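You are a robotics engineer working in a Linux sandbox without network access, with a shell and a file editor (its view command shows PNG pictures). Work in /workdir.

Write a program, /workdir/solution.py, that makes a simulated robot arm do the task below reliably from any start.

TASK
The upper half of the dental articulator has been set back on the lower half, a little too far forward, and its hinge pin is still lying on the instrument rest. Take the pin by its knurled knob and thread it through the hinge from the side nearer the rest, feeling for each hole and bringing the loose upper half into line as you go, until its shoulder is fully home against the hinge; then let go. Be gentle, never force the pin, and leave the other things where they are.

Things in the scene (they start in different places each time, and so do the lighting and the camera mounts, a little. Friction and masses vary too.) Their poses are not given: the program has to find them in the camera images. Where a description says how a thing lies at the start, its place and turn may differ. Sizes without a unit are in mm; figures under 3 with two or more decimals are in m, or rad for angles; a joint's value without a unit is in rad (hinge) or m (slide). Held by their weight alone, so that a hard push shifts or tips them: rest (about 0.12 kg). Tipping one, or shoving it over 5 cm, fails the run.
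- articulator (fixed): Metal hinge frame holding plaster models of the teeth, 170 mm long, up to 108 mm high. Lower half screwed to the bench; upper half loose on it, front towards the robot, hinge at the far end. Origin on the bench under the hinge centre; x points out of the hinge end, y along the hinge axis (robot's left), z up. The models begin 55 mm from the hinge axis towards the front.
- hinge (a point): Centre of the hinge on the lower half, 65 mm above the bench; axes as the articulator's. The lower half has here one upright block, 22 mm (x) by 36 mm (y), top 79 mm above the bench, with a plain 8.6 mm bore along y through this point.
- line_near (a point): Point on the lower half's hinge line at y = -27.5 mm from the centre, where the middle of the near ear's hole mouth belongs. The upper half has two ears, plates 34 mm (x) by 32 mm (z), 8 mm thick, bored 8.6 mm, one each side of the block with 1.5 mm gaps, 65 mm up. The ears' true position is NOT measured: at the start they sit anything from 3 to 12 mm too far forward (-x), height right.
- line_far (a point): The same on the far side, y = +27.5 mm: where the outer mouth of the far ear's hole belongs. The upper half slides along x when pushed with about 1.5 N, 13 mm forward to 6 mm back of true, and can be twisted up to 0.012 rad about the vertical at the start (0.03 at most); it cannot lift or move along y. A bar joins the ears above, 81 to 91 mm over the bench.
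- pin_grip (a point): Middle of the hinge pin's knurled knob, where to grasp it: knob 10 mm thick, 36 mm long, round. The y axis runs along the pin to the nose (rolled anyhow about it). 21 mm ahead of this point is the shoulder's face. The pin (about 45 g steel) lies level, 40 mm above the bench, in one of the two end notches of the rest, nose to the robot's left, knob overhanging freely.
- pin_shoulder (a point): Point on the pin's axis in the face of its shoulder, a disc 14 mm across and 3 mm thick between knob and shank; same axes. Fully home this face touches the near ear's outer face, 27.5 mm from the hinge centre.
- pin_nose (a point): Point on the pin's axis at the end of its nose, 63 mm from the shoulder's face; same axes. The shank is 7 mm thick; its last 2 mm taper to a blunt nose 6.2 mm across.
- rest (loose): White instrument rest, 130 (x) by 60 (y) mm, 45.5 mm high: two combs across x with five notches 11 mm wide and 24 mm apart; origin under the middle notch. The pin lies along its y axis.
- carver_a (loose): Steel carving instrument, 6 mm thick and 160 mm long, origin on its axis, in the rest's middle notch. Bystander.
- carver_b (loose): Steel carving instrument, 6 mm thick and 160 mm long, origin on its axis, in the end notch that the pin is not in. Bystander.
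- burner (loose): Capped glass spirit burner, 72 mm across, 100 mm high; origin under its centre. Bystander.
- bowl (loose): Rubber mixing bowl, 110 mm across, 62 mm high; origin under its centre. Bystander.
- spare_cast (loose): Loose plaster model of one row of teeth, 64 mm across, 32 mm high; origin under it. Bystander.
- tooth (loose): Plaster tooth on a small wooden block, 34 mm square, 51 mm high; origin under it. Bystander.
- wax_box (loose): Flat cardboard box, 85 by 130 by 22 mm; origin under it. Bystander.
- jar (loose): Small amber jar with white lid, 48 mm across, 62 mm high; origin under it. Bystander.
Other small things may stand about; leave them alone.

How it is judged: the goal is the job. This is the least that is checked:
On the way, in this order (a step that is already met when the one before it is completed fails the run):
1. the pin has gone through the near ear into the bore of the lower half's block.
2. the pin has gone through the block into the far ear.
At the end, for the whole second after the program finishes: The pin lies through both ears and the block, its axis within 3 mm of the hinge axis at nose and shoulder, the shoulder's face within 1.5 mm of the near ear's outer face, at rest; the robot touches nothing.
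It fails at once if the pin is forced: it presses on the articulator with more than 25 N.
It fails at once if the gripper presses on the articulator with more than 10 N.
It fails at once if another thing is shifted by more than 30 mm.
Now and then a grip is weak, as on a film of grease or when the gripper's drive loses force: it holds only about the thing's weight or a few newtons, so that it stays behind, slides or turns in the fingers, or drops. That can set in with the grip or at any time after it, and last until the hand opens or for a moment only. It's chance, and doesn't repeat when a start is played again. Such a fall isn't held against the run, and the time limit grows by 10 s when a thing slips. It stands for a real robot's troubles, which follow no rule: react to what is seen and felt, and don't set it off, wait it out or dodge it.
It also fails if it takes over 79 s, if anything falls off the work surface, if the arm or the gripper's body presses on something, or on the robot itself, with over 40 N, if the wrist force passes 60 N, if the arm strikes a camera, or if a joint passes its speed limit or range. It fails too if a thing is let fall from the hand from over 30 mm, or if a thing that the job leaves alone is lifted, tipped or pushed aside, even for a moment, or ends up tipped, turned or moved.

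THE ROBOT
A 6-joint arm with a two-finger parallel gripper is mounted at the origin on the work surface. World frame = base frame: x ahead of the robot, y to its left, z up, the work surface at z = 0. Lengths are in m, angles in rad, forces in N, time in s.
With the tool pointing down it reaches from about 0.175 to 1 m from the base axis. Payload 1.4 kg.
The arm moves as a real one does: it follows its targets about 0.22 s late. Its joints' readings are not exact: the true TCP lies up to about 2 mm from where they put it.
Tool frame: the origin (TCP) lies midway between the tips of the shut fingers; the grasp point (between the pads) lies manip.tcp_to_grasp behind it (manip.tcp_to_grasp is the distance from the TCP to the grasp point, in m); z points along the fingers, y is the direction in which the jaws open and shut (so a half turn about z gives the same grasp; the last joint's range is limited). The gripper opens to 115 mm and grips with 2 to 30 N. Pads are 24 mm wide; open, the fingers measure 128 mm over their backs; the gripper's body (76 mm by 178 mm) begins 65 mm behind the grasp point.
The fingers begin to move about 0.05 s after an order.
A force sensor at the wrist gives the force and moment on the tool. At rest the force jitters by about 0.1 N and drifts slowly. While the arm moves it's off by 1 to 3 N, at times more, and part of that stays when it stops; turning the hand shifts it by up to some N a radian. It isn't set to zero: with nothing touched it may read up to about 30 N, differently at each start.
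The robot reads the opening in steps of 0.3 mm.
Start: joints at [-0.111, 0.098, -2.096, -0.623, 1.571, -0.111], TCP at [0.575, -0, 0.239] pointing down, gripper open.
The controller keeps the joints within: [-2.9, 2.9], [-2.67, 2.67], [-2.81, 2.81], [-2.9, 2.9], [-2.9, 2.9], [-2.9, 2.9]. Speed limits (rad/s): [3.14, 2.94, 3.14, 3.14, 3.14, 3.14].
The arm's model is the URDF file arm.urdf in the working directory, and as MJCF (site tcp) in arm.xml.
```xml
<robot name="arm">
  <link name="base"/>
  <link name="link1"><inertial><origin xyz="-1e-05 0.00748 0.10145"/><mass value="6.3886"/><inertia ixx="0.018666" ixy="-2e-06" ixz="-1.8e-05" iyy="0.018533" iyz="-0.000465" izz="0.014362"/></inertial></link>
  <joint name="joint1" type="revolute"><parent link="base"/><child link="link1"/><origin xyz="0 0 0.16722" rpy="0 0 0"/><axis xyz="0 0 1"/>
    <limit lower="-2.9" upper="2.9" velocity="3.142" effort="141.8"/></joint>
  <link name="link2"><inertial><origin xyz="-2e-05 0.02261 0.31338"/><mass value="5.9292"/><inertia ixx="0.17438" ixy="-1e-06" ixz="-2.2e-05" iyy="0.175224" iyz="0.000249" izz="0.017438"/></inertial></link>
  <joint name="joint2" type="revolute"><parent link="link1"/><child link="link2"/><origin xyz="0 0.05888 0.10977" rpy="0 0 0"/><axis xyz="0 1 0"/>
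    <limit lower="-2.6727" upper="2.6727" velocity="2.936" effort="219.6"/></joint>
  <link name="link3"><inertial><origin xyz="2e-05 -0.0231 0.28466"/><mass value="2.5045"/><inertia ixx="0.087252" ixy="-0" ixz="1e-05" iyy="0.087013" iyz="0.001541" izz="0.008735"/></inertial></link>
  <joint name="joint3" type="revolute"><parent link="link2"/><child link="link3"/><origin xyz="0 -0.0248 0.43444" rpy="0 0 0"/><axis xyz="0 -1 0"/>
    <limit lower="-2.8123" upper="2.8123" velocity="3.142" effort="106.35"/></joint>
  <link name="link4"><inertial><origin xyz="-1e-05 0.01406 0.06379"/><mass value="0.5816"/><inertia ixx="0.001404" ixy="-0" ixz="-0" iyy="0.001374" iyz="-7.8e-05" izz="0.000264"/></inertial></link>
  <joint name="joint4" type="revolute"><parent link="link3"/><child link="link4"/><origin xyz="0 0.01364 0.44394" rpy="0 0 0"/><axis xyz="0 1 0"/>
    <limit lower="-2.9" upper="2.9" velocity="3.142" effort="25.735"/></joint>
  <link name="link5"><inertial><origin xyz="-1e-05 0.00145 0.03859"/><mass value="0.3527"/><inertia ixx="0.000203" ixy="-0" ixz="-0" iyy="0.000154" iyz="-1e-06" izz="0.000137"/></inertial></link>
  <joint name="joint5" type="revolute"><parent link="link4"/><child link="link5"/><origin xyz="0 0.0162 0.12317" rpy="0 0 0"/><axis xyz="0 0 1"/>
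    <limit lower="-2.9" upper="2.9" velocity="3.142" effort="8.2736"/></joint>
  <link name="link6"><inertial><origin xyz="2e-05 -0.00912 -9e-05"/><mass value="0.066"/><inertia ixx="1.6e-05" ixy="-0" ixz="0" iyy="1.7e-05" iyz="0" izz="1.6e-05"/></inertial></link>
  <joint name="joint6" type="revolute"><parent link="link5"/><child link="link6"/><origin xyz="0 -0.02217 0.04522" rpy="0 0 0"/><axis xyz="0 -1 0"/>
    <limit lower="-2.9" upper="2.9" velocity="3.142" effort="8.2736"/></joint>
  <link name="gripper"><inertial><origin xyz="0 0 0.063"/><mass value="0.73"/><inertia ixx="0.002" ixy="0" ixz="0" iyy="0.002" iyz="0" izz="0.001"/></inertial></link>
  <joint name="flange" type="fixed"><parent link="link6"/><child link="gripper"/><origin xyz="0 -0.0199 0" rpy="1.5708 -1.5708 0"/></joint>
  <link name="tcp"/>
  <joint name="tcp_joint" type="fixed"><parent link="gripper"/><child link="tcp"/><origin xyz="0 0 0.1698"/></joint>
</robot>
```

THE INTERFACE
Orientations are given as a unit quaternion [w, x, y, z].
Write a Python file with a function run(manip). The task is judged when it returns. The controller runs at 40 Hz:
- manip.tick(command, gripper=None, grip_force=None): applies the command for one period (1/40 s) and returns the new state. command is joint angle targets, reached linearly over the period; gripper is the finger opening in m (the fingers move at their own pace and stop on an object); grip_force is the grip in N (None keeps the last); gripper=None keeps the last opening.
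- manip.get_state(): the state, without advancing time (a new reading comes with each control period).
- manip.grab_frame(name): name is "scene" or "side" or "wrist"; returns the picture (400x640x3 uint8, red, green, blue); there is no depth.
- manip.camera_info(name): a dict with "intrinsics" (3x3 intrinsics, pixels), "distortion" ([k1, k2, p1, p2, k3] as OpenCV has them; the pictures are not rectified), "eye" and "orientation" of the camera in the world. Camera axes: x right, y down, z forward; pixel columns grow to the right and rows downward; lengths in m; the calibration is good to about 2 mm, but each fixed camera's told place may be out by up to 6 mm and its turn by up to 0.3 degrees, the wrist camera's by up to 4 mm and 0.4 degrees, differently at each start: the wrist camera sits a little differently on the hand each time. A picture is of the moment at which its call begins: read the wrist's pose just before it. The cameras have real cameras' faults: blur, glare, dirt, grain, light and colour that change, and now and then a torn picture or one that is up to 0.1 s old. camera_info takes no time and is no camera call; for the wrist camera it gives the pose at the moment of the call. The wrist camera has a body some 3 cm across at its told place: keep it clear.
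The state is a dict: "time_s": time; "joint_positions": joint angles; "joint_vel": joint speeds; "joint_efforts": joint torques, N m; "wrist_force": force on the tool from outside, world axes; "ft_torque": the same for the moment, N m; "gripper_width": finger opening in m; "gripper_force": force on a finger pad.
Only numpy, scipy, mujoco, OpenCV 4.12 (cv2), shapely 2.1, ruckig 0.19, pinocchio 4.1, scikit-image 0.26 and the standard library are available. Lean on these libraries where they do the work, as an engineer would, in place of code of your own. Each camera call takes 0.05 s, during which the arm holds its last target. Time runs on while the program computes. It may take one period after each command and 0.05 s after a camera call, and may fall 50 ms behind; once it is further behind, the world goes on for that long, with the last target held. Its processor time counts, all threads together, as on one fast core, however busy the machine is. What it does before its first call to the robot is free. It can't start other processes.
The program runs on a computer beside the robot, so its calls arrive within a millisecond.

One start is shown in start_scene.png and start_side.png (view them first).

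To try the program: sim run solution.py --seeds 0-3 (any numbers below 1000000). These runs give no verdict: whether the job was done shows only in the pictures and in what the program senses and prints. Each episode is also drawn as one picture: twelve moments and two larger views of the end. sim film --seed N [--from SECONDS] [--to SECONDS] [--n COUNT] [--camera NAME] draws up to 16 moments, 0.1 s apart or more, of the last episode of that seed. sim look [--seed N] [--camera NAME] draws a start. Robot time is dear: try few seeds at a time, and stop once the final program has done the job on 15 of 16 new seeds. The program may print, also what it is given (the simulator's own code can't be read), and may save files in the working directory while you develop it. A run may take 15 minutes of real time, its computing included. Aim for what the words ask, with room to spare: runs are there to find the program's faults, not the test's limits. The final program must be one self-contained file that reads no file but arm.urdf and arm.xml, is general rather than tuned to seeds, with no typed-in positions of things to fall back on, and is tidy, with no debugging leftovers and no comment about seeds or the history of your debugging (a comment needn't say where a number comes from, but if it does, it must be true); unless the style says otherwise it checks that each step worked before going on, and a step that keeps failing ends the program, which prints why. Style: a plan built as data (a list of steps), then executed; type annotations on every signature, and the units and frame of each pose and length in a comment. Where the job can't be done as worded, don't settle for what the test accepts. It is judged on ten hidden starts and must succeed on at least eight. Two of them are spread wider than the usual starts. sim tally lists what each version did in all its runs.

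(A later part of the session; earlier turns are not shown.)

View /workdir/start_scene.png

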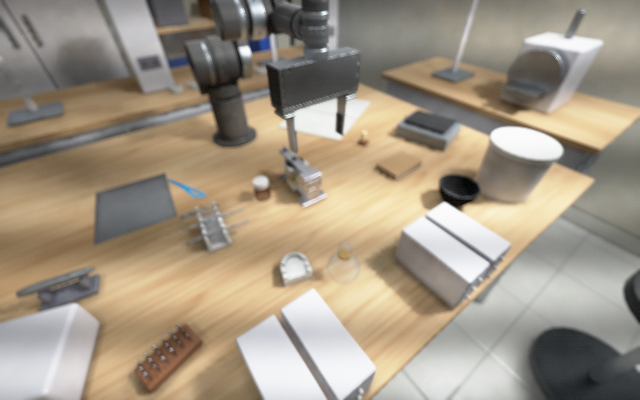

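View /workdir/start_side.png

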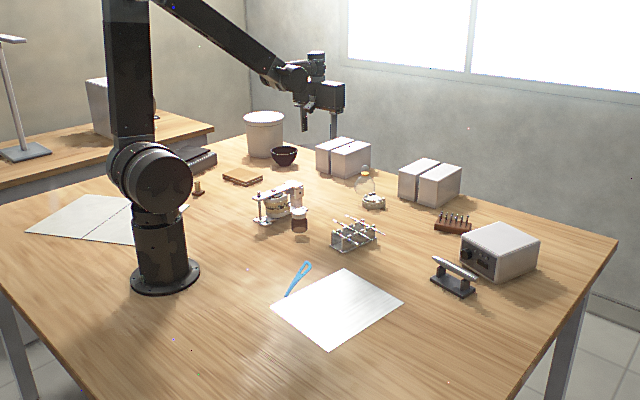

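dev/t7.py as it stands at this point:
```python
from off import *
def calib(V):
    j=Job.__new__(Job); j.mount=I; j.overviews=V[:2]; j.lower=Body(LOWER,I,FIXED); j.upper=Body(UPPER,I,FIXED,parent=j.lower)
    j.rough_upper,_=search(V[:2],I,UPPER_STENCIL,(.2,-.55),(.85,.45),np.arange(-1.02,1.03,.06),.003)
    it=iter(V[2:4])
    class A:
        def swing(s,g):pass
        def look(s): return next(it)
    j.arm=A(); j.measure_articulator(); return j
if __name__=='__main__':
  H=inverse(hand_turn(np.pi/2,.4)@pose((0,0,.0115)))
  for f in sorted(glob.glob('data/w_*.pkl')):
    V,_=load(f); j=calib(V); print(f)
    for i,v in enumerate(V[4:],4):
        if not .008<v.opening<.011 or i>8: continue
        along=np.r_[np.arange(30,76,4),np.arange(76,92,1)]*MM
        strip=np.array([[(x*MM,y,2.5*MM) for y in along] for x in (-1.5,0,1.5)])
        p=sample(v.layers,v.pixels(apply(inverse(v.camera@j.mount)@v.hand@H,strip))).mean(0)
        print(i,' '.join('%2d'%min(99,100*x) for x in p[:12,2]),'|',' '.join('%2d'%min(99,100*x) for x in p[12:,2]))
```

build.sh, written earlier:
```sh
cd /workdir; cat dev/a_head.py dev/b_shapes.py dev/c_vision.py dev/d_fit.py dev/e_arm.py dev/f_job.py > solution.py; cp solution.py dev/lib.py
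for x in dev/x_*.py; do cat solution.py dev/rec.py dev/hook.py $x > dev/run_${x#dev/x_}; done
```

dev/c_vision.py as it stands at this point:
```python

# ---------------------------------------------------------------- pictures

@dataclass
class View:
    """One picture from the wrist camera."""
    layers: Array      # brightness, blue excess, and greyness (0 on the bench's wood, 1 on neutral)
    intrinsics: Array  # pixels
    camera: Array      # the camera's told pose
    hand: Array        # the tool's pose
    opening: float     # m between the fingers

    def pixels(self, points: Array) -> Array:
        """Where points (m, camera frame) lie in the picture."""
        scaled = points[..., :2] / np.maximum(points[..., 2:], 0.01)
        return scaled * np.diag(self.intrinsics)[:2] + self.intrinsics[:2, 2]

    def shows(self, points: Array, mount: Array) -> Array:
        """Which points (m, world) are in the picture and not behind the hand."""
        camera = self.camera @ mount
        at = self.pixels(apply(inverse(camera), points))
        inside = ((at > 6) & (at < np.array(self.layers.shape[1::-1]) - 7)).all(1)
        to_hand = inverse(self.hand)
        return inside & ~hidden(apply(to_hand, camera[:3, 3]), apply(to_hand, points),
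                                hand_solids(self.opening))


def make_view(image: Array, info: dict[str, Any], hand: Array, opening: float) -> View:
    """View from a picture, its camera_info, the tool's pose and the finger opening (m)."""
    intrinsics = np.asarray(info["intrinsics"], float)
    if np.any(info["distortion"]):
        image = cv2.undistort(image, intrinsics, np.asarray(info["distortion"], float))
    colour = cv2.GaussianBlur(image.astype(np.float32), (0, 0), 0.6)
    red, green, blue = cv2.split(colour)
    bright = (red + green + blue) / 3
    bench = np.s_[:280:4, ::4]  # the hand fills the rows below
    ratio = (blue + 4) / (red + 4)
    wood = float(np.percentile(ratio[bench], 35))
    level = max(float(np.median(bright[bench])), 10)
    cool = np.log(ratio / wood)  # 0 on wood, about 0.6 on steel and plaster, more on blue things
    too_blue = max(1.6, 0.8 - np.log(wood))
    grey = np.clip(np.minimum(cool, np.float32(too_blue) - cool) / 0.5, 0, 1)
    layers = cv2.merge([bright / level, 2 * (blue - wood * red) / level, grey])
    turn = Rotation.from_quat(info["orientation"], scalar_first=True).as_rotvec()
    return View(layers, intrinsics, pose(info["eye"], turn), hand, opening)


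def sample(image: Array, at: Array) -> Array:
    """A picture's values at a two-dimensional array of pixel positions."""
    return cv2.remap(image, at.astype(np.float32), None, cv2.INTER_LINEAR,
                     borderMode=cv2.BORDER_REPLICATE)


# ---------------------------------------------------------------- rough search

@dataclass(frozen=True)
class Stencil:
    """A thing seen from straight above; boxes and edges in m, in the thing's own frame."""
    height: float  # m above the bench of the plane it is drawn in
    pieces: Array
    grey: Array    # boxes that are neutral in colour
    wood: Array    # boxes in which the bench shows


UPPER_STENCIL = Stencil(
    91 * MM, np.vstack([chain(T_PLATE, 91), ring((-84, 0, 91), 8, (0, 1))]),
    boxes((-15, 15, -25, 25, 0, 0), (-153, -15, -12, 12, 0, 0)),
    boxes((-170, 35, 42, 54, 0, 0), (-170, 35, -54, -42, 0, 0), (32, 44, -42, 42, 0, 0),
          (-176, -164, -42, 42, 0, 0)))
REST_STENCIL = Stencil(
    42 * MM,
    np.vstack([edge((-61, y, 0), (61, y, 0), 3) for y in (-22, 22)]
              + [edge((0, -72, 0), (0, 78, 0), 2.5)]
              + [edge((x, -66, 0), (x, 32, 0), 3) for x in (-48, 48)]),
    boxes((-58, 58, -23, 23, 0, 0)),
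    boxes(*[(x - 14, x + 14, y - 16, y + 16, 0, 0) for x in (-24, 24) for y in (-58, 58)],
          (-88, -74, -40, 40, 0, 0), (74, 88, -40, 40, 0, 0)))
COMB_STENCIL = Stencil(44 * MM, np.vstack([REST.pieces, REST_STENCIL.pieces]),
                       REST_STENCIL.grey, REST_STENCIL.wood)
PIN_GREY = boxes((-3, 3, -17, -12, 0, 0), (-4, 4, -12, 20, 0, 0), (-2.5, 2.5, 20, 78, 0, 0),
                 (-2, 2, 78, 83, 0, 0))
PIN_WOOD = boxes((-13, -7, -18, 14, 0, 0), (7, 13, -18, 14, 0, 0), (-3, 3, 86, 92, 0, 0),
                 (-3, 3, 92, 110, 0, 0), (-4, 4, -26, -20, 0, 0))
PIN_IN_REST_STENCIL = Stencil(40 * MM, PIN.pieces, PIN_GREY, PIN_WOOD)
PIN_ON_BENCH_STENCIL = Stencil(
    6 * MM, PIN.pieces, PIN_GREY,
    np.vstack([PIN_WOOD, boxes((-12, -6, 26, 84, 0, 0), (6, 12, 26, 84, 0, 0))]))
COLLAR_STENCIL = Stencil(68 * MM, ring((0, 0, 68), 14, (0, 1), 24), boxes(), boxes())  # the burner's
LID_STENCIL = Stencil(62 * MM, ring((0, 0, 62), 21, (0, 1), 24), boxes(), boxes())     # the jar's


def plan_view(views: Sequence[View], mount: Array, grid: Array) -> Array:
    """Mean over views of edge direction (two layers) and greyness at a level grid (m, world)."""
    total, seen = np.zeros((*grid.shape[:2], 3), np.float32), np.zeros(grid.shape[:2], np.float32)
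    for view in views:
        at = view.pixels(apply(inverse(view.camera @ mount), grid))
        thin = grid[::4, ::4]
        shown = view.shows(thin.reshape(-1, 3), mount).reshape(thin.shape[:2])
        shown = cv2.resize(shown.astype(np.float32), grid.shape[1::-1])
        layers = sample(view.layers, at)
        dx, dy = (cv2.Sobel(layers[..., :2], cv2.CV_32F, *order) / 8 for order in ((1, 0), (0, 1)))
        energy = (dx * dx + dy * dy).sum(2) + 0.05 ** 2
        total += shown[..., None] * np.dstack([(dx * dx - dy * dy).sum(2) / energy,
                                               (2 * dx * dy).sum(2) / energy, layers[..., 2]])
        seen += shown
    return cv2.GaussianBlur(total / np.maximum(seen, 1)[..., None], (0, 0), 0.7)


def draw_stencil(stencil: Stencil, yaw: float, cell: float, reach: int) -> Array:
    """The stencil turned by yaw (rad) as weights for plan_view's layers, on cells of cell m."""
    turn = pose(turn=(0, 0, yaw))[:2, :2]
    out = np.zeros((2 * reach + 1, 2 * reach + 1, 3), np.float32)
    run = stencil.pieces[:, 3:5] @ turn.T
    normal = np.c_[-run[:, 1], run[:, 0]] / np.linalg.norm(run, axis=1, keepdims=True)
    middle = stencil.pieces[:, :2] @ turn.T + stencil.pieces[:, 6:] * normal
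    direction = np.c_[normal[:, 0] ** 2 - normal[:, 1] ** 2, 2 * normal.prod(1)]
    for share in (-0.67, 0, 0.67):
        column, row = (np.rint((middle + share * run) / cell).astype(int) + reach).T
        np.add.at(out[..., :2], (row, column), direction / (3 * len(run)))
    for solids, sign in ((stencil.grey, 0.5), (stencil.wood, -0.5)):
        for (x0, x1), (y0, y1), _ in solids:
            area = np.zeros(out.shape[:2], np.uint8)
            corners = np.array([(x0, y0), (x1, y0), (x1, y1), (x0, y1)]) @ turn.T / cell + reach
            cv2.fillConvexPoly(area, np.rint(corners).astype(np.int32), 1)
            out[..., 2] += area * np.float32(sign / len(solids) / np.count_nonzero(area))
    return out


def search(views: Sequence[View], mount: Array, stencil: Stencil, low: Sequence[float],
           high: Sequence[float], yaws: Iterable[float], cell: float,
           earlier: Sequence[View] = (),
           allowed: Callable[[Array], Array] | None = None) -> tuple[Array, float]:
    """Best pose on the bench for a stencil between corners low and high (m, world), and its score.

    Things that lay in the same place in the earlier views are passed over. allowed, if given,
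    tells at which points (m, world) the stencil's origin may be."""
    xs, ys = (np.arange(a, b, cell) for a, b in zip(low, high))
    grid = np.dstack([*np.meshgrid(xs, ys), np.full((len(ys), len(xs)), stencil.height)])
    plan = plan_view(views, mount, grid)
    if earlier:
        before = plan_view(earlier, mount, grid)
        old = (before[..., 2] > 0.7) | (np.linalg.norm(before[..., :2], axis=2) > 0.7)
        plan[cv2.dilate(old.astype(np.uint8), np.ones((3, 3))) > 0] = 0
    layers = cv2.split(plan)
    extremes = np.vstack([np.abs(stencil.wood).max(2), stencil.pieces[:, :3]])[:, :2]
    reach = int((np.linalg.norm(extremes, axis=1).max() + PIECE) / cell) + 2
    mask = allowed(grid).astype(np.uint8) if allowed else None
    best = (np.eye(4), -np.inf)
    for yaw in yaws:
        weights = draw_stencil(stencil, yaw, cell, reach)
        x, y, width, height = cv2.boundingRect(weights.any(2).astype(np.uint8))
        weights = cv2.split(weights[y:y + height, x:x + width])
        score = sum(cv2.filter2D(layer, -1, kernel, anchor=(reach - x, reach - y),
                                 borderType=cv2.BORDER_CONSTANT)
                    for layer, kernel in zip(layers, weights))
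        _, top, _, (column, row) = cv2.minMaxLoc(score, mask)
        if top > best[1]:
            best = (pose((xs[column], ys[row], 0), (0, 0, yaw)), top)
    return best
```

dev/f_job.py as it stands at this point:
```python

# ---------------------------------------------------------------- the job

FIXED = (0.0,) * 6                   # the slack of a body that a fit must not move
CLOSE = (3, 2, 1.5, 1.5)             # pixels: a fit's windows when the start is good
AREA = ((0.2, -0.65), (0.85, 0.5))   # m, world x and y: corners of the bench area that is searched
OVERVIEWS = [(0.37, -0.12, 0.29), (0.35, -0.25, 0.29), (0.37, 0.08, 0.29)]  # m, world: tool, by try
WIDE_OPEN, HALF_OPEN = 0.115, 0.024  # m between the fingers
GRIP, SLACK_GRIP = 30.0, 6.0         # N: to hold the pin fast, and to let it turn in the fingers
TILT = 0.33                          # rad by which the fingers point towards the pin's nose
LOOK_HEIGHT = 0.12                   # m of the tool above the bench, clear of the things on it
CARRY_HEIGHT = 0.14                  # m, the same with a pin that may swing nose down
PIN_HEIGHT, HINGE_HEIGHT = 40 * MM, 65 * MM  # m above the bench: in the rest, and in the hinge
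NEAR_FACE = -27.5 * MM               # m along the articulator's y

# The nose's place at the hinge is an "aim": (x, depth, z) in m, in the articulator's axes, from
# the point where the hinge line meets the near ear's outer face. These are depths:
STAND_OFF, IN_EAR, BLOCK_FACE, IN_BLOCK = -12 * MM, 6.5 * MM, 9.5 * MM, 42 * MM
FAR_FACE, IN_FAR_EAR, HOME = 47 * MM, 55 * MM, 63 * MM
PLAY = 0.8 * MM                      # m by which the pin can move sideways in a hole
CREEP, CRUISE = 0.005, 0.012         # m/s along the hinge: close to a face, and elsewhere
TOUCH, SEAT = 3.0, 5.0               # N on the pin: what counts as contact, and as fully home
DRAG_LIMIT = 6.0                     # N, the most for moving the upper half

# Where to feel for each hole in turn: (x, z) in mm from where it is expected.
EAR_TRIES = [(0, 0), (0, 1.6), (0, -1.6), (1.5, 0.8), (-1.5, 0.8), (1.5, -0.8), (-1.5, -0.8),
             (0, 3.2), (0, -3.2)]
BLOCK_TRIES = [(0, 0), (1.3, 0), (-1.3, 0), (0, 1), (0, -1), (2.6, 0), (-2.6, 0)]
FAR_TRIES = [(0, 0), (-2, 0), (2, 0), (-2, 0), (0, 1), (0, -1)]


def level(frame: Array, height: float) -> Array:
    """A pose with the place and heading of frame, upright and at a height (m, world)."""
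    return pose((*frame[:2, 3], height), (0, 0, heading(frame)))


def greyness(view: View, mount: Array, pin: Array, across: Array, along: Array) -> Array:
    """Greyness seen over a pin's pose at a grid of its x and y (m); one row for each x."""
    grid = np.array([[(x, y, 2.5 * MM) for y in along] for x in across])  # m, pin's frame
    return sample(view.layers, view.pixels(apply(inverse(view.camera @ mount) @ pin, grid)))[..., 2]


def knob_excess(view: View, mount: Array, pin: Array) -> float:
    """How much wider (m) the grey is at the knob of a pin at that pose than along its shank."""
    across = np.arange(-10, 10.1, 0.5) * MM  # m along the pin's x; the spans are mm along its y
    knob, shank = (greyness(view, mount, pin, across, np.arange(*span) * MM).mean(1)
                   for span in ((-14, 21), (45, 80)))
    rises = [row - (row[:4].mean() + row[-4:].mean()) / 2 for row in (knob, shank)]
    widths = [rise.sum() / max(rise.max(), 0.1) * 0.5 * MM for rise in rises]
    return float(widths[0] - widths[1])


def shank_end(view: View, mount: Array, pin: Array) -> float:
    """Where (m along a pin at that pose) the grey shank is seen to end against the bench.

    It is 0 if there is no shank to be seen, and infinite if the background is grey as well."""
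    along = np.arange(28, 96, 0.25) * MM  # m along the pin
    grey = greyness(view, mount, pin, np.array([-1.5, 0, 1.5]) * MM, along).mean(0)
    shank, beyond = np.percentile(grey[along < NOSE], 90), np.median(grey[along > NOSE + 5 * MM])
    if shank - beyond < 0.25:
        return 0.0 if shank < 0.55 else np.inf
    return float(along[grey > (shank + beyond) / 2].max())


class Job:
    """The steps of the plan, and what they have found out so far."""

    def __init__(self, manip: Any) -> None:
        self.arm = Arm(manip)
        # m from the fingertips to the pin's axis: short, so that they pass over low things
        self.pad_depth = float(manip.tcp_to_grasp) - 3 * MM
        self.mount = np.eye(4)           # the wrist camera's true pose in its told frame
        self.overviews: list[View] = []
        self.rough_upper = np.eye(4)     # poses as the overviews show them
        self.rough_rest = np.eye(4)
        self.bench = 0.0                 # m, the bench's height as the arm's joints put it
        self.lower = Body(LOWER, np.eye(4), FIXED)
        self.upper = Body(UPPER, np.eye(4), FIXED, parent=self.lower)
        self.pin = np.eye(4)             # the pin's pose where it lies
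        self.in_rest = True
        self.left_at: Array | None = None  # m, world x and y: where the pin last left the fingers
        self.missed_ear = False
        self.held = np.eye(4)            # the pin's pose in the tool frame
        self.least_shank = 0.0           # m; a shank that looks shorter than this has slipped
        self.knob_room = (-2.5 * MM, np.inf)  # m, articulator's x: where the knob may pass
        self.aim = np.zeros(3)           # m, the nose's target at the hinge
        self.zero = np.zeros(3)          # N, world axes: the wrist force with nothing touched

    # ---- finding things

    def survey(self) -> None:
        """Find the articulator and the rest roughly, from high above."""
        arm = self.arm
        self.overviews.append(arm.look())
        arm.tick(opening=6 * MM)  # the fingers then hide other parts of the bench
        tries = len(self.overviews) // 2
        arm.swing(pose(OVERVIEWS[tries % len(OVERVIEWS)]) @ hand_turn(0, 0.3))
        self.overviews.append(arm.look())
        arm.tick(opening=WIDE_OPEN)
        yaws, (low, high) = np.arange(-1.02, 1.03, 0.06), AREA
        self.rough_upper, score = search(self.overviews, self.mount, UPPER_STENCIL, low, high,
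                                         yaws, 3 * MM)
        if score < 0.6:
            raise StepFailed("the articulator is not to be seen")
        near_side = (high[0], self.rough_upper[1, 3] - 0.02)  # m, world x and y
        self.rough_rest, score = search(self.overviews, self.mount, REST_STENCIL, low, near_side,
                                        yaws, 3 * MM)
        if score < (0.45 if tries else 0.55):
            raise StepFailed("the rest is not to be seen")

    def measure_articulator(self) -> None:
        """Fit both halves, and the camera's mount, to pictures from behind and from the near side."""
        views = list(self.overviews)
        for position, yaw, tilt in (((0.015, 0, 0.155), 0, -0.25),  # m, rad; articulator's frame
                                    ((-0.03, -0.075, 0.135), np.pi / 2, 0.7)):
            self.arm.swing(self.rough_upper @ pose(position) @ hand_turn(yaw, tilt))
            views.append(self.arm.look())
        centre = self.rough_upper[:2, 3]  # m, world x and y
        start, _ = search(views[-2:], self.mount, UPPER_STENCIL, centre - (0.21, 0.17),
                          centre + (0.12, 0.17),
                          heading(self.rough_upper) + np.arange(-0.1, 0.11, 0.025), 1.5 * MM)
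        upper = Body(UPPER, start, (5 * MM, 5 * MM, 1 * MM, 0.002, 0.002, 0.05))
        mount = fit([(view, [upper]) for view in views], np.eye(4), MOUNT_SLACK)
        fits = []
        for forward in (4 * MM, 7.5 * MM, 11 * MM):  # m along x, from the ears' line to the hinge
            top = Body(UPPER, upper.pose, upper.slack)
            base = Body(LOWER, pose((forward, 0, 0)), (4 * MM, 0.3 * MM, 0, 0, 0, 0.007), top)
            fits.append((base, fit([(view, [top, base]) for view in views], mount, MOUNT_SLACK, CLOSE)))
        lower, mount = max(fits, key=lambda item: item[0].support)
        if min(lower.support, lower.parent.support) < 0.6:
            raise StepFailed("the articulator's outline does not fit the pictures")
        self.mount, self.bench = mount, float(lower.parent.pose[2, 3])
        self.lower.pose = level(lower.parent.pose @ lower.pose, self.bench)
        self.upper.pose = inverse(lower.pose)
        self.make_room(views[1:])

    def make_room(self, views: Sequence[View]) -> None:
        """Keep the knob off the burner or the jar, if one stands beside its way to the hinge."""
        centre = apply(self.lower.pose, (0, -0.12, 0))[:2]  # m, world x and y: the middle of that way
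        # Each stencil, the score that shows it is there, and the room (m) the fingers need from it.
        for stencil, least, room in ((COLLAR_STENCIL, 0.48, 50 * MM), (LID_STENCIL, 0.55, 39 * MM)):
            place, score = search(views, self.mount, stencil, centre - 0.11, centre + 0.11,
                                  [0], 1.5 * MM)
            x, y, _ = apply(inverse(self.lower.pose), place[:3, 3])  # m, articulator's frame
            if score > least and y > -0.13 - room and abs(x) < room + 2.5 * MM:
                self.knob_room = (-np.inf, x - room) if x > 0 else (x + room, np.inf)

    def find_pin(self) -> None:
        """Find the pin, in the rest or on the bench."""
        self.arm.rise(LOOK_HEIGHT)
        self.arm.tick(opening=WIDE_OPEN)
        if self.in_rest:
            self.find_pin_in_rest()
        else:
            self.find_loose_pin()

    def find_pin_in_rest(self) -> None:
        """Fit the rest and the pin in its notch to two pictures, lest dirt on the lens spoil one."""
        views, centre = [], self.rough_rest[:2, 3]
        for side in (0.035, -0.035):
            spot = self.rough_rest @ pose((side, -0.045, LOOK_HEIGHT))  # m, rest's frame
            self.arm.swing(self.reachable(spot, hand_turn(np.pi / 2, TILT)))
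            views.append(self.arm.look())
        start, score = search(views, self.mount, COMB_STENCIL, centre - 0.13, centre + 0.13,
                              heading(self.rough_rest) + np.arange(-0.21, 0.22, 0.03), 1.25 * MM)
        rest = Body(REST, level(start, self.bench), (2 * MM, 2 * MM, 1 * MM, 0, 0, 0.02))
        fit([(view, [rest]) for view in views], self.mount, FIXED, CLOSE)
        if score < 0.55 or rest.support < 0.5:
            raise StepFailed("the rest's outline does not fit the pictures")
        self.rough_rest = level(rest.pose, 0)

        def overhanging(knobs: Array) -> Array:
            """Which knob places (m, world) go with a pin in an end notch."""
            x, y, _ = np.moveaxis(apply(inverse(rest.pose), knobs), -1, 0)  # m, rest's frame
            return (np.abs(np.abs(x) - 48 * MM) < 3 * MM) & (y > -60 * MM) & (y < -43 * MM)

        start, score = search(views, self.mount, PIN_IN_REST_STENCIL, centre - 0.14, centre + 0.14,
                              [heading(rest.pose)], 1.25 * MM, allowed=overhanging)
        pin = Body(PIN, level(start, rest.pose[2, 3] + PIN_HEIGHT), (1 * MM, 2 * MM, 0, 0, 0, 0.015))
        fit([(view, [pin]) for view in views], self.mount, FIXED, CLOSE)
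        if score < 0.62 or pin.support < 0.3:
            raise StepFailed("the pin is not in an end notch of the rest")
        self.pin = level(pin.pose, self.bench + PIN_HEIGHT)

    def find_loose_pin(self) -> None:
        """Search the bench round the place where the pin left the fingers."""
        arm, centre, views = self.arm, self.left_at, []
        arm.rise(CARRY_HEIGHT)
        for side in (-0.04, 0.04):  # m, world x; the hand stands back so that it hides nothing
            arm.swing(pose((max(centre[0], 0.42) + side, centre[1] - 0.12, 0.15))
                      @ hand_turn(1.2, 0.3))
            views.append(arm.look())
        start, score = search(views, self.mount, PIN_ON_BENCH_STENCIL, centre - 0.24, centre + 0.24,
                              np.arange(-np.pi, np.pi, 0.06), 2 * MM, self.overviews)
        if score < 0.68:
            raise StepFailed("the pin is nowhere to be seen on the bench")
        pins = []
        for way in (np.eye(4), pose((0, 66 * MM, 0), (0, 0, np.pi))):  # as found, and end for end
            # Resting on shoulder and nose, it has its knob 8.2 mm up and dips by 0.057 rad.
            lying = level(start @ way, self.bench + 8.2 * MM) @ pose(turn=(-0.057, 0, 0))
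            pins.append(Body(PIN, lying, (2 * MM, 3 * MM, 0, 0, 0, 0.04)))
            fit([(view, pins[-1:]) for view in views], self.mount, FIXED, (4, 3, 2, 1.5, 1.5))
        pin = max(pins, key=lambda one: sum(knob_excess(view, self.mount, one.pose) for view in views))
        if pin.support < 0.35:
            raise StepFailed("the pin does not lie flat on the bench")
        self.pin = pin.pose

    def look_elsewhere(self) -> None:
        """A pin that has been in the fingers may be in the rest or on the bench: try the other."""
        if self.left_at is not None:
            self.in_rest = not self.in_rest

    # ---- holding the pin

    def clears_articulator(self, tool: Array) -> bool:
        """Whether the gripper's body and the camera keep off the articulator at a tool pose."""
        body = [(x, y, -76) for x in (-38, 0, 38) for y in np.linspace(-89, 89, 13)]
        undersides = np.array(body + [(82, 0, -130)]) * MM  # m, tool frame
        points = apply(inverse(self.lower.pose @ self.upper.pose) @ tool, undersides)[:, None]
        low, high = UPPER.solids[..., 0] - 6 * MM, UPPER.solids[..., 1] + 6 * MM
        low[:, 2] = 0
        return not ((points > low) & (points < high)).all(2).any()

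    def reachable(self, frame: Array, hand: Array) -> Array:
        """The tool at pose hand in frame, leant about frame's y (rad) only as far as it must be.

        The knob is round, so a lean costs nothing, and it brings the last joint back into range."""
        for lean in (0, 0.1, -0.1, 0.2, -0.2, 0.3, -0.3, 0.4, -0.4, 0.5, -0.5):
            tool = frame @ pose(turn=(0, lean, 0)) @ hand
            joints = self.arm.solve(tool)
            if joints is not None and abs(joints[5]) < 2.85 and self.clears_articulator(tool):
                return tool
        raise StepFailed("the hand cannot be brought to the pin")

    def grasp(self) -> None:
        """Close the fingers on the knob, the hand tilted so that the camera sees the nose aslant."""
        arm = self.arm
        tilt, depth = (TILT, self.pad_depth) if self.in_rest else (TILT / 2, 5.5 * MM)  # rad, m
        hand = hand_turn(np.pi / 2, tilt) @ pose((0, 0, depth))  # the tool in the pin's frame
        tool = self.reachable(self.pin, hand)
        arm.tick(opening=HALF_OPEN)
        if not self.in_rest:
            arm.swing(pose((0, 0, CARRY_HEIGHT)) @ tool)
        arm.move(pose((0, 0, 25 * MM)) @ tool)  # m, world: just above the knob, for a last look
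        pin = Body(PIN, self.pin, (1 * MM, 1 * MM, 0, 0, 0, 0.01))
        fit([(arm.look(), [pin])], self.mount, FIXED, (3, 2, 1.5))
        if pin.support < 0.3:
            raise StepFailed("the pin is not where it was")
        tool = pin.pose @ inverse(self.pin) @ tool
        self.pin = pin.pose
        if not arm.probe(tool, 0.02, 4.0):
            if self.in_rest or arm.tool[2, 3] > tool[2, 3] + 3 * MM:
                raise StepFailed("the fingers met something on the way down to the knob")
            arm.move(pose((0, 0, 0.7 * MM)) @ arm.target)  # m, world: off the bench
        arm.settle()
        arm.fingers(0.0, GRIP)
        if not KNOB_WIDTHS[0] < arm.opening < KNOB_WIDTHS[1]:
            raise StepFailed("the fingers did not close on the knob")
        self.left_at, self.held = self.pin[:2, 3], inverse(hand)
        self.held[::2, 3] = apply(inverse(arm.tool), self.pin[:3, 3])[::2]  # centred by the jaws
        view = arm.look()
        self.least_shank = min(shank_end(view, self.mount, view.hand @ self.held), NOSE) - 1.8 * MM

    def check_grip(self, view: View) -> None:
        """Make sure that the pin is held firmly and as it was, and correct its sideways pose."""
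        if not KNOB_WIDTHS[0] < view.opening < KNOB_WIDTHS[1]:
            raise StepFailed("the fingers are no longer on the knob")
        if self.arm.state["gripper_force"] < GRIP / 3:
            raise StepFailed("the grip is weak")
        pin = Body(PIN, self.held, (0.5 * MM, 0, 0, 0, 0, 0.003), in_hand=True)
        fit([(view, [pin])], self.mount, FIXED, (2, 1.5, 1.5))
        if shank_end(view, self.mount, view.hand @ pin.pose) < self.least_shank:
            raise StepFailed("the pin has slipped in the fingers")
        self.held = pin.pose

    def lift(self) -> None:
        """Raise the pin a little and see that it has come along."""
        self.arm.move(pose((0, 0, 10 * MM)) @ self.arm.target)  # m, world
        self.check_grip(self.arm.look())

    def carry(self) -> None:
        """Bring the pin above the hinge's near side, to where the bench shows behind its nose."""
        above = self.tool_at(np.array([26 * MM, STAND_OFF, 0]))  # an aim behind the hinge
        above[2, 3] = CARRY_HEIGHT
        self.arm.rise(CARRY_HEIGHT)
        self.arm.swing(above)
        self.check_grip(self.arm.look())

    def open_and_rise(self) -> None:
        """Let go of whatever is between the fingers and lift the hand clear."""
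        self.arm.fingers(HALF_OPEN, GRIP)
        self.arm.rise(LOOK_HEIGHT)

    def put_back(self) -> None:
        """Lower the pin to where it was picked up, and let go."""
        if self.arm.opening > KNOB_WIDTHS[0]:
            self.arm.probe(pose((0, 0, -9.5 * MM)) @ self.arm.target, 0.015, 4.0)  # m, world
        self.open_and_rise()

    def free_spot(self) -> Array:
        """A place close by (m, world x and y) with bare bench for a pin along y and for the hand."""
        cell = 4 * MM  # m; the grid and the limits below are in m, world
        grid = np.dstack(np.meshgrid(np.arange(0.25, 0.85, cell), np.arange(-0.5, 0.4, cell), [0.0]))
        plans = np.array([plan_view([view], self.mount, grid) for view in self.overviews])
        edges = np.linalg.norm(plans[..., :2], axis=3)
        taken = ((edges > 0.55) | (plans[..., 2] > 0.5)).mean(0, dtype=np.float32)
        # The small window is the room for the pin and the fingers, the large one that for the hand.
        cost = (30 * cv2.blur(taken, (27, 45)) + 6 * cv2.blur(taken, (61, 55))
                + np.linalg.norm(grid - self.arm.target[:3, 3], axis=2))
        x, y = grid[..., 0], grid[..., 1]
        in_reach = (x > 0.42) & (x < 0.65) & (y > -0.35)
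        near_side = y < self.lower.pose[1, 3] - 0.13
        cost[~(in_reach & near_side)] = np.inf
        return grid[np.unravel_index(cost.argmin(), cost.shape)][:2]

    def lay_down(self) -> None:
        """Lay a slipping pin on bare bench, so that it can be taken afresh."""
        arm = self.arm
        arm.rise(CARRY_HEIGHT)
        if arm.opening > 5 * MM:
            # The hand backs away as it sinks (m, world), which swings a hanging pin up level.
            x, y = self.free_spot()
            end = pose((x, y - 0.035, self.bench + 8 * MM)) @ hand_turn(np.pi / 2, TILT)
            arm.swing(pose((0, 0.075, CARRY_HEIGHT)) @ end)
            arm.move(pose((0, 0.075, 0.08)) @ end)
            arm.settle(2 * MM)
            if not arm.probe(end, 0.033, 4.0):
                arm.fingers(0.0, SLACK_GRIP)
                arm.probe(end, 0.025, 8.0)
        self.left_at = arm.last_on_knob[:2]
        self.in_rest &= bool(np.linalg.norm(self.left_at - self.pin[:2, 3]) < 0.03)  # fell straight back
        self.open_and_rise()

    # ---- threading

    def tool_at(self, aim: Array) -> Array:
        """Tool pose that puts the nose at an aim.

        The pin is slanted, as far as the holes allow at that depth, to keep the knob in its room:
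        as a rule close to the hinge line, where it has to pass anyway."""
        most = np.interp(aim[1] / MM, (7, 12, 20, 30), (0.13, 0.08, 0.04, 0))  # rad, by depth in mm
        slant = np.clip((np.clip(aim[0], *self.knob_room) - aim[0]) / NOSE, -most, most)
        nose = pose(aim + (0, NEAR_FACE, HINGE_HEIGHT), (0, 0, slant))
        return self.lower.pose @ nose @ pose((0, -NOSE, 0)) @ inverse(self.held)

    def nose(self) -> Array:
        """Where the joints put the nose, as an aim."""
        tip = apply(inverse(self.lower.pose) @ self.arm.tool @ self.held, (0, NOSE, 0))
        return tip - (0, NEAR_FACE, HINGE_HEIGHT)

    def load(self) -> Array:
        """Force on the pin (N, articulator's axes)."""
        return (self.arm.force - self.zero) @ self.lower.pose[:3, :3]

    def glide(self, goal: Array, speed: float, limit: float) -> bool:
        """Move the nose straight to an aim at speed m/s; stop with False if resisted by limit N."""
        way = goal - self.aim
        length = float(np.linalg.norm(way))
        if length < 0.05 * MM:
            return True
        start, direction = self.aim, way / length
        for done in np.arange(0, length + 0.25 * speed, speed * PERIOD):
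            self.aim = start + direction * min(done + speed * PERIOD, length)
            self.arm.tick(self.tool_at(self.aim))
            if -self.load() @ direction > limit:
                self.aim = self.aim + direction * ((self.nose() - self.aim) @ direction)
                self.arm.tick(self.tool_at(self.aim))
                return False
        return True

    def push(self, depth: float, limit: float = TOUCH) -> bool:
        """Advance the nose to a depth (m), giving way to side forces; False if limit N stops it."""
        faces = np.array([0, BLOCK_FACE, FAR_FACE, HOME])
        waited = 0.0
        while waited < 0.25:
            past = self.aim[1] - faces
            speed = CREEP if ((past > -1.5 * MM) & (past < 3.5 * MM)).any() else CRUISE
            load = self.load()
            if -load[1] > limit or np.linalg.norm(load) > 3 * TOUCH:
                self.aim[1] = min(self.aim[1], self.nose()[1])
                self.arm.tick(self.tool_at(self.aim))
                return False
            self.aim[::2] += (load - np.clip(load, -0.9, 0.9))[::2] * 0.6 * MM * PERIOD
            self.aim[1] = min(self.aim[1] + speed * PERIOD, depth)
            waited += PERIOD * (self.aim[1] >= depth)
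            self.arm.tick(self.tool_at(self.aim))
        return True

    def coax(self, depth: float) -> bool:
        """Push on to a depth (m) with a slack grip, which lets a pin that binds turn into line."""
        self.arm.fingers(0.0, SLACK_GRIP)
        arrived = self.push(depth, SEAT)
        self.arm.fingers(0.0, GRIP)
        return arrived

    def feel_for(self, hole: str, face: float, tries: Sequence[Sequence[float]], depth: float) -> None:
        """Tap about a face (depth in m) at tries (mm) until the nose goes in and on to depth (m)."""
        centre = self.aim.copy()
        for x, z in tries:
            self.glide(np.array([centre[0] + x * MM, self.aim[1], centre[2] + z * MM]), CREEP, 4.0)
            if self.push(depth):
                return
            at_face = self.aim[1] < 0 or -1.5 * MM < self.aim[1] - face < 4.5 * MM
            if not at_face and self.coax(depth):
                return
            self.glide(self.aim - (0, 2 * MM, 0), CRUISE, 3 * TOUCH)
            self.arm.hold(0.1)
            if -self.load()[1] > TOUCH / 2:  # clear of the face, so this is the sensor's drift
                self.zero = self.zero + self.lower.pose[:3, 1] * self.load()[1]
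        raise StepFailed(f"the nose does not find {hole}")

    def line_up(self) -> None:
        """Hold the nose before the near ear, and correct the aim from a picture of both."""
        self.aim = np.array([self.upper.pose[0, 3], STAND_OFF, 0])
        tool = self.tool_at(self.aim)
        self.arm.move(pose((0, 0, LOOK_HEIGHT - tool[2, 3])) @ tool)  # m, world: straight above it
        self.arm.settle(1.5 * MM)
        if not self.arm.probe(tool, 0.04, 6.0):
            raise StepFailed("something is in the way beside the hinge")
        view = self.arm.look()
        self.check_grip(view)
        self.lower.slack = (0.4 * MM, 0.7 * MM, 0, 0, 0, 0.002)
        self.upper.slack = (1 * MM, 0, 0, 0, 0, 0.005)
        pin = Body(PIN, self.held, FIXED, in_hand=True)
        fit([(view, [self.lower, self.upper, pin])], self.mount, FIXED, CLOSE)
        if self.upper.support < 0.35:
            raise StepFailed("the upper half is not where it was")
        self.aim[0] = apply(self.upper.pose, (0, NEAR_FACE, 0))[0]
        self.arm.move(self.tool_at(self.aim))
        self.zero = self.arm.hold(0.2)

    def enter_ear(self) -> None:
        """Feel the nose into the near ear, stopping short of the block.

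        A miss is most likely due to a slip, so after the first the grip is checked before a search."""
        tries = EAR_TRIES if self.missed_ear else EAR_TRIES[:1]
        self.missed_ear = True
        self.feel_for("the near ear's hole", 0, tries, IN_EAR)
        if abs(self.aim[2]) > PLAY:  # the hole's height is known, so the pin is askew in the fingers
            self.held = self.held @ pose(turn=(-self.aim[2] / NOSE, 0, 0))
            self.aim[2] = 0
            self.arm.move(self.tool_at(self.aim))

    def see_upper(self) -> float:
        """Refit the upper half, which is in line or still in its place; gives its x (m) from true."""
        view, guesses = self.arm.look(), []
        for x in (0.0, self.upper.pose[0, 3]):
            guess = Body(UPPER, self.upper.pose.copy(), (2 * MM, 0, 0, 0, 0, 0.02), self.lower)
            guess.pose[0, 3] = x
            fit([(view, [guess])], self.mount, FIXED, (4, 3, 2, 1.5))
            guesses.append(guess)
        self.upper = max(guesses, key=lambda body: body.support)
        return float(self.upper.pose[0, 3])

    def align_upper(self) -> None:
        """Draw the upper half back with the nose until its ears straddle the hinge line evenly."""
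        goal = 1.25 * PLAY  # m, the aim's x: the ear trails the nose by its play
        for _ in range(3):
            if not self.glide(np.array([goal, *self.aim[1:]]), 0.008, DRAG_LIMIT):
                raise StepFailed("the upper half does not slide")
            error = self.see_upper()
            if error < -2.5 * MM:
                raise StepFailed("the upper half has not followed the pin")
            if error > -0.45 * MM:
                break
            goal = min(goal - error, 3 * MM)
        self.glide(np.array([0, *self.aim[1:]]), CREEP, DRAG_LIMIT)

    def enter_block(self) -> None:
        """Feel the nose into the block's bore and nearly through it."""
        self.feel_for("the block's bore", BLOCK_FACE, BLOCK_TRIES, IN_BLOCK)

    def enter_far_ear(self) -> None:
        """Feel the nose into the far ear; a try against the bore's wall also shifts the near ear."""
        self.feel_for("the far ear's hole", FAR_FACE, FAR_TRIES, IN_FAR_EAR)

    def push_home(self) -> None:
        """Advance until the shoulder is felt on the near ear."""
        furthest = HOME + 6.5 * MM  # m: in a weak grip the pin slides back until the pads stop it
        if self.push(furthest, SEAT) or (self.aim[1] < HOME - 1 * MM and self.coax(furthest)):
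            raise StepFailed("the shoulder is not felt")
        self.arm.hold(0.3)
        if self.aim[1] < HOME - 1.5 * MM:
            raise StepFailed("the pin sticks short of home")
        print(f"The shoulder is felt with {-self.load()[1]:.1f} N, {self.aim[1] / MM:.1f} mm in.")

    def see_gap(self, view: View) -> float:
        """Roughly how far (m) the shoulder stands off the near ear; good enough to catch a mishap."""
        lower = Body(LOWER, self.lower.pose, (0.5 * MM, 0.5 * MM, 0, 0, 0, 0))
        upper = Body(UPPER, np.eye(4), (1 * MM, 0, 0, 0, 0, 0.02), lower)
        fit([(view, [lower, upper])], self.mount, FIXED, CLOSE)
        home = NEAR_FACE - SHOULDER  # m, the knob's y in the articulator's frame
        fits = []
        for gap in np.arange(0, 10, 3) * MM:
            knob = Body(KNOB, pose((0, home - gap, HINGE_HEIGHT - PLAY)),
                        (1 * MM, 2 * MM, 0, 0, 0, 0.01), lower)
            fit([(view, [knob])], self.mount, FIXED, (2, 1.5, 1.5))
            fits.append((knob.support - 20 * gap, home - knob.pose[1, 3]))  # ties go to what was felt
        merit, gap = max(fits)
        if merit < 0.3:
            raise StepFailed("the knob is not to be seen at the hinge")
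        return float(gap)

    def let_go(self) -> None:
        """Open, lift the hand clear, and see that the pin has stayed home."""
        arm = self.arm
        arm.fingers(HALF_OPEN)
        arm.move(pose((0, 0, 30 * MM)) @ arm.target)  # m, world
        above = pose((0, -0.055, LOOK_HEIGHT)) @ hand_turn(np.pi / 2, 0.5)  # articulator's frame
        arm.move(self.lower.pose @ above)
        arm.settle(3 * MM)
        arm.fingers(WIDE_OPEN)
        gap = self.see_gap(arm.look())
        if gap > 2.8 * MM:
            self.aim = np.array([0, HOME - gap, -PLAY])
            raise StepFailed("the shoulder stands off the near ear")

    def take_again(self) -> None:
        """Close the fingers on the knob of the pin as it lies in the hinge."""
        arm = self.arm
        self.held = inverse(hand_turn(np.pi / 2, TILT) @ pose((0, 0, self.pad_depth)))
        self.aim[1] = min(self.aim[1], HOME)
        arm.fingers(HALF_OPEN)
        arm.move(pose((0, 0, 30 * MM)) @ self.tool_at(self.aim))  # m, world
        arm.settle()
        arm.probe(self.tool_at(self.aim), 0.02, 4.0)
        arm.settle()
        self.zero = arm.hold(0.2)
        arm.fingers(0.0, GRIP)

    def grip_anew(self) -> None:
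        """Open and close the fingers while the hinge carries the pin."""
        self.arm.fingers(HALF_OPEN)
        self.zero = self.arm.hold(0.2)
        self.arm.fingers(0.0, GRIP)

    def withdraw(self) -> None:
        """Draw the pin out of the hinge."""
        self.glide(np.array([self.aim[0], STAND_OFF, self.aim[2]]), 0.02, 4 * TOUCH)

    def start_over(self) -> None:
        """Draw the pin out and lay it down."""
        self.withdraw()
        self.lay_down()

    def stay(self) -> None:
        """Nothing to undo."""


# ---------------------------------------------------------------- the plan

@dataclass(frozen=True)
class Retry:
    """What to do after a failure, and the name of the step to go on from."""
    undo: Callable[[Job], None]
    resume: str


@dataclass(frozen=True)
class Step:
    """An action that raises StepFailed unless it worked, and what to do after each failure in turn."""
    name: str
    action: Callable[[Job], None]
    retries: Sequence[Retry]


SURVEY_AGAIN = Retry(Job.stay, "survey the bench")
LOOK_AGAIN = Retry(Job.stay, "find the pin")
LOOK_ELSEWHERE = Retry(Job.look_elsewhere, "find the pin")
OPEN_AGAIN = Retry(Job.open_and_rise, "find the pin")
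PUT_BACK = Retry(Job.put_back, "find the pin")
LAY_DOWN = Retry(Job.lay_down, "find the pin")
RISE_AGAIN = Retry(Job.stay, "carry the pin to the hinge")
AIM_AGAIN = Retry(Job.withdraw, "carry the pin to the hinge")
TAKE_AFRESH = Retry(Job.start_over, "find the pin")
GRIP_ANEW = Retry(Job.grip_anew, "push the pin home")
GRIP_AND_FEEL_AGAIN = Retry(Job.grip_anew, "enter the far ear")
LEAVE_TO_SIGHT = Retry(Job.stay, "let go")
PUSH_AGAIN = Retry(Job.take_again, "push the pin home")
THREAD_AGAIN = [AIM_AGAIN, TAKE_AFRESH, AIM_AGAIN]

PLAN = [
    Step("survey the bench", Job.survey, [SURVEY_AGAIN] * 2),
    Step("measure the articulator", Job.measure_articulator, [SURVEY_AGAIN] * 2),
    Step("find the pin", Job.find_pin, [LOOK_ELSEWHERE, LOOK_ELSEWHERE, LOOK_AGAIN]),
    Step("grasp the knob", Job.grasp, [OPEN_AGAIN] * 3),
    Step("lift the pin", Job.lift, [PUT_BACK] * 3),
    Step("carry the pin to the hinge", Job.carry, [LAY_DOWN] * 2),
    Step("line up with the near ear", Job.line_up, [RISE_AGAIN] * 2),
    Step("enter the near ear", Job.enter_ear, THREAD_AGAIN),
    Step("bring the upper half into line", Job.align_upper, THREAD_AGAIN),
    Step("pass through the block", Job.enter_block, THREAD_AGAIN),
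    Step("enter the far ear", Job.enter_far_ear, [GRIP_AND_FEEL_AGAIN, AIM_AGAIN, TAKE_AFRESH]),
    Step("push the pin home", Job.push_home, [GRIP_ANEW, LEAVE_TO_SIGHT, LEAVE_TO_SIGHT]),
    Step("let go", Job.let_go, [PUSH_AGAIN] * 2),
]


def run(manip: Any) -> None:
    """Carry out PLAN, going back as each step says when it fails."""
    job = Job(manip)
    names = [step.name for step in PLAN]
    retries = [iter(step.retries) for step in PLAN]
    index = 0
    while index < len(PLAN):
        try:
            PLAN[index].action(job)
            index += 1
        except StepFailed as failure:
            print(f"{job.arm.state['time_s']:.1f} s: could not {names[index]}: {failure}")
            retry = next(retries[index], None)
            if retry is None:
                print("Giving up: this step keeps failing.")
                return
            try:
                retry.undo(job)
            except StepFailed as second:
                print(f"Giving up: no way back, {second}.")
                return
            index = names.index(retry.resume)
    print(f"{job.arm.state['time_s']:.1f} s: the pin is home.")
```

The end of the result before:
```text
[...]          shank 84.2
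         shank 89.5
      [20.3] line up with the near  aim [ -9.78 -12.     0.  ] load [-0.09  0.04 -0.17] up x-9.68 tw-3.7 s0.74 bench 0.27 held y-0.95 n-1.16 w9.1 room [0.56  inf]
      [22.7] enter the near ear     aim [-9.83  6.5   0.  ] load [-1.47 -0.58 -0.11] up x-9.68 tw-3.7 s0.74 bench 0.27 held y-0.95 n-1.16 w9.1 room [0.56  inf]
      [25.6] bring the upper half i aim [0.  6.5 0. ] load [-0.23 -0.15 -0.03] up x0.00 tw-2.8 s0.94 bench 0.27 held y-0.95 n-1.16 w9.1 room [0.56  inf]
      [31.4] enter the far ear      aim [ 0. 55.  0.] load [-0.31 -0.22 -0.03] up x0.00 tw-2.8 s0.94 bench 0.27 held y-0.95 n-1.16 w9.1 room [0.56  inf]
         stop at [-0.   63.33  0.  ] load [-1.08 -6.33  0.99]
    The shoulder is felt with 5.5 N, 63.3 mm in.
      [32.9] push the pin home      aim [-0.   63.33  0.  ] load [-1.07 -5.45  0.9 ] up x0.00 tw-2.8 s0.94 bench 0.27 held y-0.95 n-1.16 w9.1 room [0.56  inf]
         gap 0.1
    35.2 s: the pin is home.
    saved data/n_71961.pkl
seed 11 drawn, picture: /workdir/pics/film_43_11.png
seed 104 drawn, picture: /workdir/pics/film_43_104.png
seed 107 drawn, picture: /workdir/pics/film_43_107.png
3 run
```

```bash
cd /workdir; cat > dev/t15.py <<'E'
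from t7 import *
for k,st in (('6297',COLLAR_STENCIL),('71961',LID_STENCIL),('17896',None)):
    V,Lg=load(f'data/n_{k}.pkl'); j=calib(V); c=apply(j.lower.pose,(0,-.12,0))[:2]
    if st:
      for name,vs in (('before',V[3:4]),('carry',V[9:10]),('after',V[-1:])):
        P,s=search(vs,j.mount,st,c-.11,c+.11,[0],.0008); print(k,name,round(s,2),apply(inverse(j.lower.pose),P[:3,3])*1e3)
    Q,_=search(V[:2],I,REST_STENCIL,(.2,-.6),(.85,-.05),np.arange(-1.02,1.03,.06),.003); c=Q[:2,3]
    s0,_=search(V[4:6],j.mount,COMB_STENCIL,c-.13,c+.13,heading(Q)+np.arange(-.21,.22,.03),.00125); re=Body(REST,level(s0,j.bench),(.002,.002,.001,0,0,.02)); fit([(v,[re]) for v in V[4:6]],j.mount,FIXED,CLOSE)
    for sg in (-1,1):
        def al(g):
            x,y,_=np.moveaxis(apply(inverse(re.pose),g),-1,0); return (abs(x-sg*.048)<.003)&(y>-.06)&(y<-.043)
        print(' notch',sg,round(search(V[4:6],j.mount,PIN_IN_REST_STENCIL,c-.14,c+.14,[heading(re.pose)],.00125,allowed=al)[1],2))
    R0=re.pose.copy(); re.slack=(.002,.002,0,0,0,.02)
    for i in (6,8): fit([(V[i],[re])],j.mount,FIXED,CLOSE); print(' rest shift',twist_of(inverse(R0)@re.pose)*1e3)
E
python dev/t15.py; sim film --seed 107 --from 18 --to 29 --n 12 --camera wrist
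```

View /workdir/pics/part_6_107.png

```text
6297 before 0.43 [ -8.34 -44.89   0.58]
6297 carry 0.42 [  3.31 -36.84   0.58]
6297 after 0.33 [-32.69 -22.85   0.58]
 notch -1 1.0
 notch 1 0.65
 rest shift [-0.12 -0.27  0.    0.    0.    2.94]
 rest shift [-0.19 -0.23  0.    0.    0.    0.9 ]
71961 before 0.72 [ -38.39 -112.17   -0.26]
71961 carry 0.91 [ -38.94 -113.15   -0.26]
71961 after 0.52 [ -37.84 -111.18   -0.26]
 notch -1 0.91
 notch 1 0.56
 rest shift [-0.23 -0.29  0.    0.    0.   -0.56]
 rest shift [-0.31 -0.44  0.    0.    0.   -0.13]
 notch -1 0.61
 notch 1 0.79
 rest shift [-0.21 -0.36  0.    0.    0.    1.63]
 rest shift [-0.22 -0.39  0.    0.    0.    0.71]
picture: /workdir/pics/part_6_107.png
```

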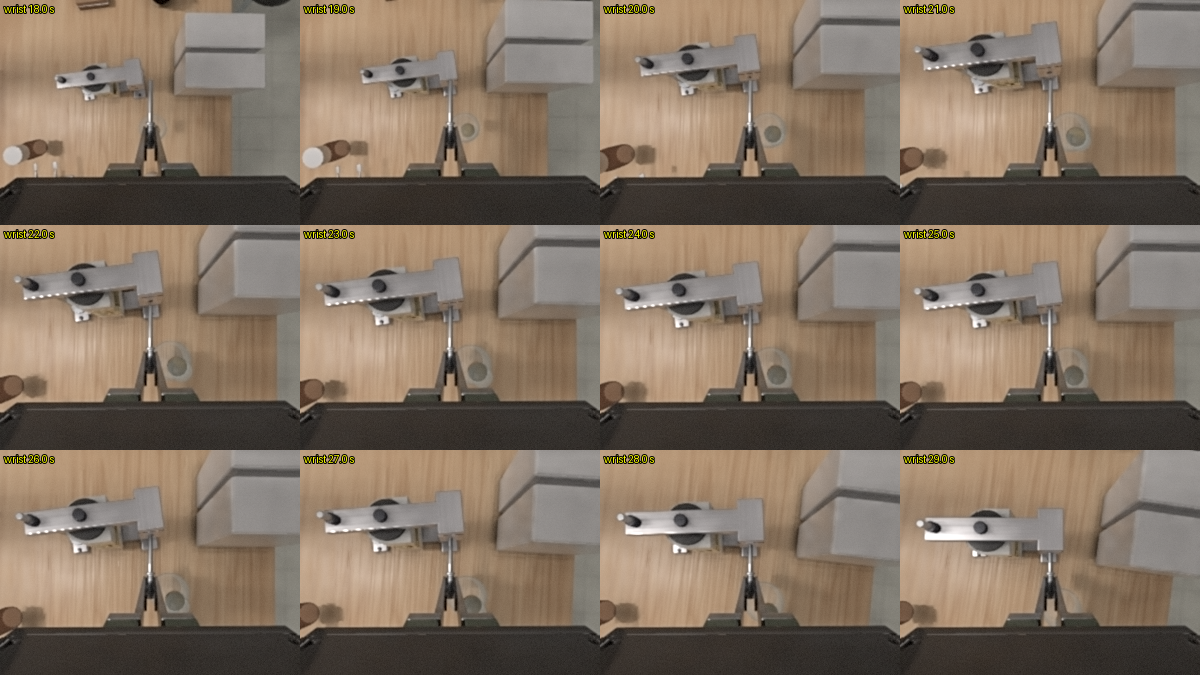

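```bash
cd /workdir; python - <<'E'
def rep(a,b):
    global s
    assert a in s,a
    s=s.replace(a,b)
s=open('dev/c_vision.py').read()
rep("PIN_IN_REST_STENCIL = Stencil(40 * MM, PIN.pieces, PIN_GREY, PIN_WOOD)\n","""PIN_IN_REST_STENCIL = Stencil(  # a carver, unlike the pin, reaches far beyond the second comb
    40 * MM, PIN.pieces, PIN_GREY,
    np.vstack([PIN_WOOD, boxes(*[(-1, 1, y, y + 8, 0, 0) for y in (88, 96, 104, 120)])]))
""")
open('dev/c_vision.py','w').write(s)
s=open('dev/f_job.py').read()
rep('''            return (np.abs(np.abs(x) - 48 * MM) < 3 * MM) & (y > -60 * MM) & (y < -43 * MM)
''','''            in_notch = np.abs(x[..., None] - self.notches).min(-1) < 3 * MM
            return in_notch & (y > -60 * MM) & (y < -43 * MM)
''')
rep('''        self.pin = level(pin.pose, self.bench + PIN_HEIGHT)
''','''        self.pin = level(pin.pose, self.bench + PIN_HEIGHT)
        self.notches = (np.copysign(48 * MM, (inverse(rest.pose) @ pin.pose)[0, 3]),)
''')
rep('''        self.in_rest = True
''','''        self.in_rest = True
        self.notches = (-48 * MM, 48 * MM)  # m, rest's x: the notches that may hold the pin
''')
rep('''        # Each stencil, the score that shows it is there, and the room (m) the fingers need from it.
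        for stencil, least, room in ((COLLAR_STENCIL, 0.48, 50 * MM), (LID_STENCIL, 0.55, 39 * MM)):
''','''        for name, stencil, least, radius, room in TALL_THINGS:
''')
rep('''            if score > least and y > -0.13 - room and abs(x) < room + 2.5 * MM:
''','''            if score > least and np.hypot(x, min(y + 0.135, 0)) < radius:
                raise StepFailed(f"the {name} stands in the pin's way")
            if score > least and y > -0.13 - room and abs(x) < room + 2.5 * MM:
''')
rep('''# Where to feel''','''# Things that reach up to the fingers at the hinge: name, stencil, the score that shows it is there,
# its radius at the pin's height (m), and the distance (m) that the knob should keep from its axis.
TALL_THINGS = [("burner", COLLAR_STENCIL, 0.48, 14 * MM, 50 * MM),
               ("jar", LID_STENCIL, 0.55, 21 * MM, 39 * MM)]

# Where to feel''')
open('dev/f_job.py','w').write(s)
E
bash dev/build.sh; cat > dev/t15.py <<'E'
from t7 import *
for f in sorted(glob.glob('data/[nwadl]*_*.pkl')):
    V,Lg=load(f); j=calib(V); vs=V[4:6] if '/n_' in f else V[4:5]
    Q,_=search(V[:2],I,REST_STENCIL,(.2,-.6),(.85,j.rough_upper[1,3]-.02),np.arange(-1.02,1.03,.06),.003); c=Q[:2,3]
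    s0,_=search(vs,j.mount,COMB_STENCIL,c-.13,c+.13,heading(Q)+np.arange(-.21,.22,.03),.00125); re=Body(REST,level(s0,j.bench),(.002,.002,.001,0,0,.02)); fit([(v,[re]) for v in vs],j.mount,FIXED,CLOSE); r=[]
    for sg in (-1,1):
        def al(g):
            x,y,_=np.moveaxis(apply(inverse(re.pose),g),-1,0); return (abs(x-sg*.048)<.003)&(y>-.06)&(y<-.043)
        r.append(round(search(vs,j.mount,PIN_IN_REST_STENCIL,c-.14,c+.14,[heading(re.pose)],.00125,allowed=al)[1],2))
    print(f,sorted(r),round(re.support,2))
E
python dev/t15.py
```

```text
data/aim_52396.pkl [0.44, 0.92] 1.0
data/drop_48918.pkl [0.38, 0.84] 1.0
data/drop_54250.pkl [0.42, 0.99] 0.98
data/lean_48918.pkl [0.32, 0.85] 1.0
data/n_17896.pkl [0.57, 0.8] 0.83
data/n_6297.pkl [0.54, 1.01] 1.0
data/n_71961.pkl [0.49, 0.92] 0.85
data/w_14278.pkl [0.41, 0.91] 1.0
data/w_18502.pkl [0.55, 0.91] 1.0
data/w_23419.pkl [0.43, 0.94] 1.0
data/w_3735.pkl [0.45, 0.83] 0.88
data/w_40370.pkl [0.55, 1.02] 1.0
data/w_53170.pkl [0.47, 0.79] 0.77
data/w_54720.pkl [0.53, 0.96] 0.97
data/w_71961.pkl [0.46, 0.86] 0.84
data/weak_69193.pkl [0.41, 0.96] 0.98
data/weakc_98751.pkl [0.43, 0.88] 0.91
```

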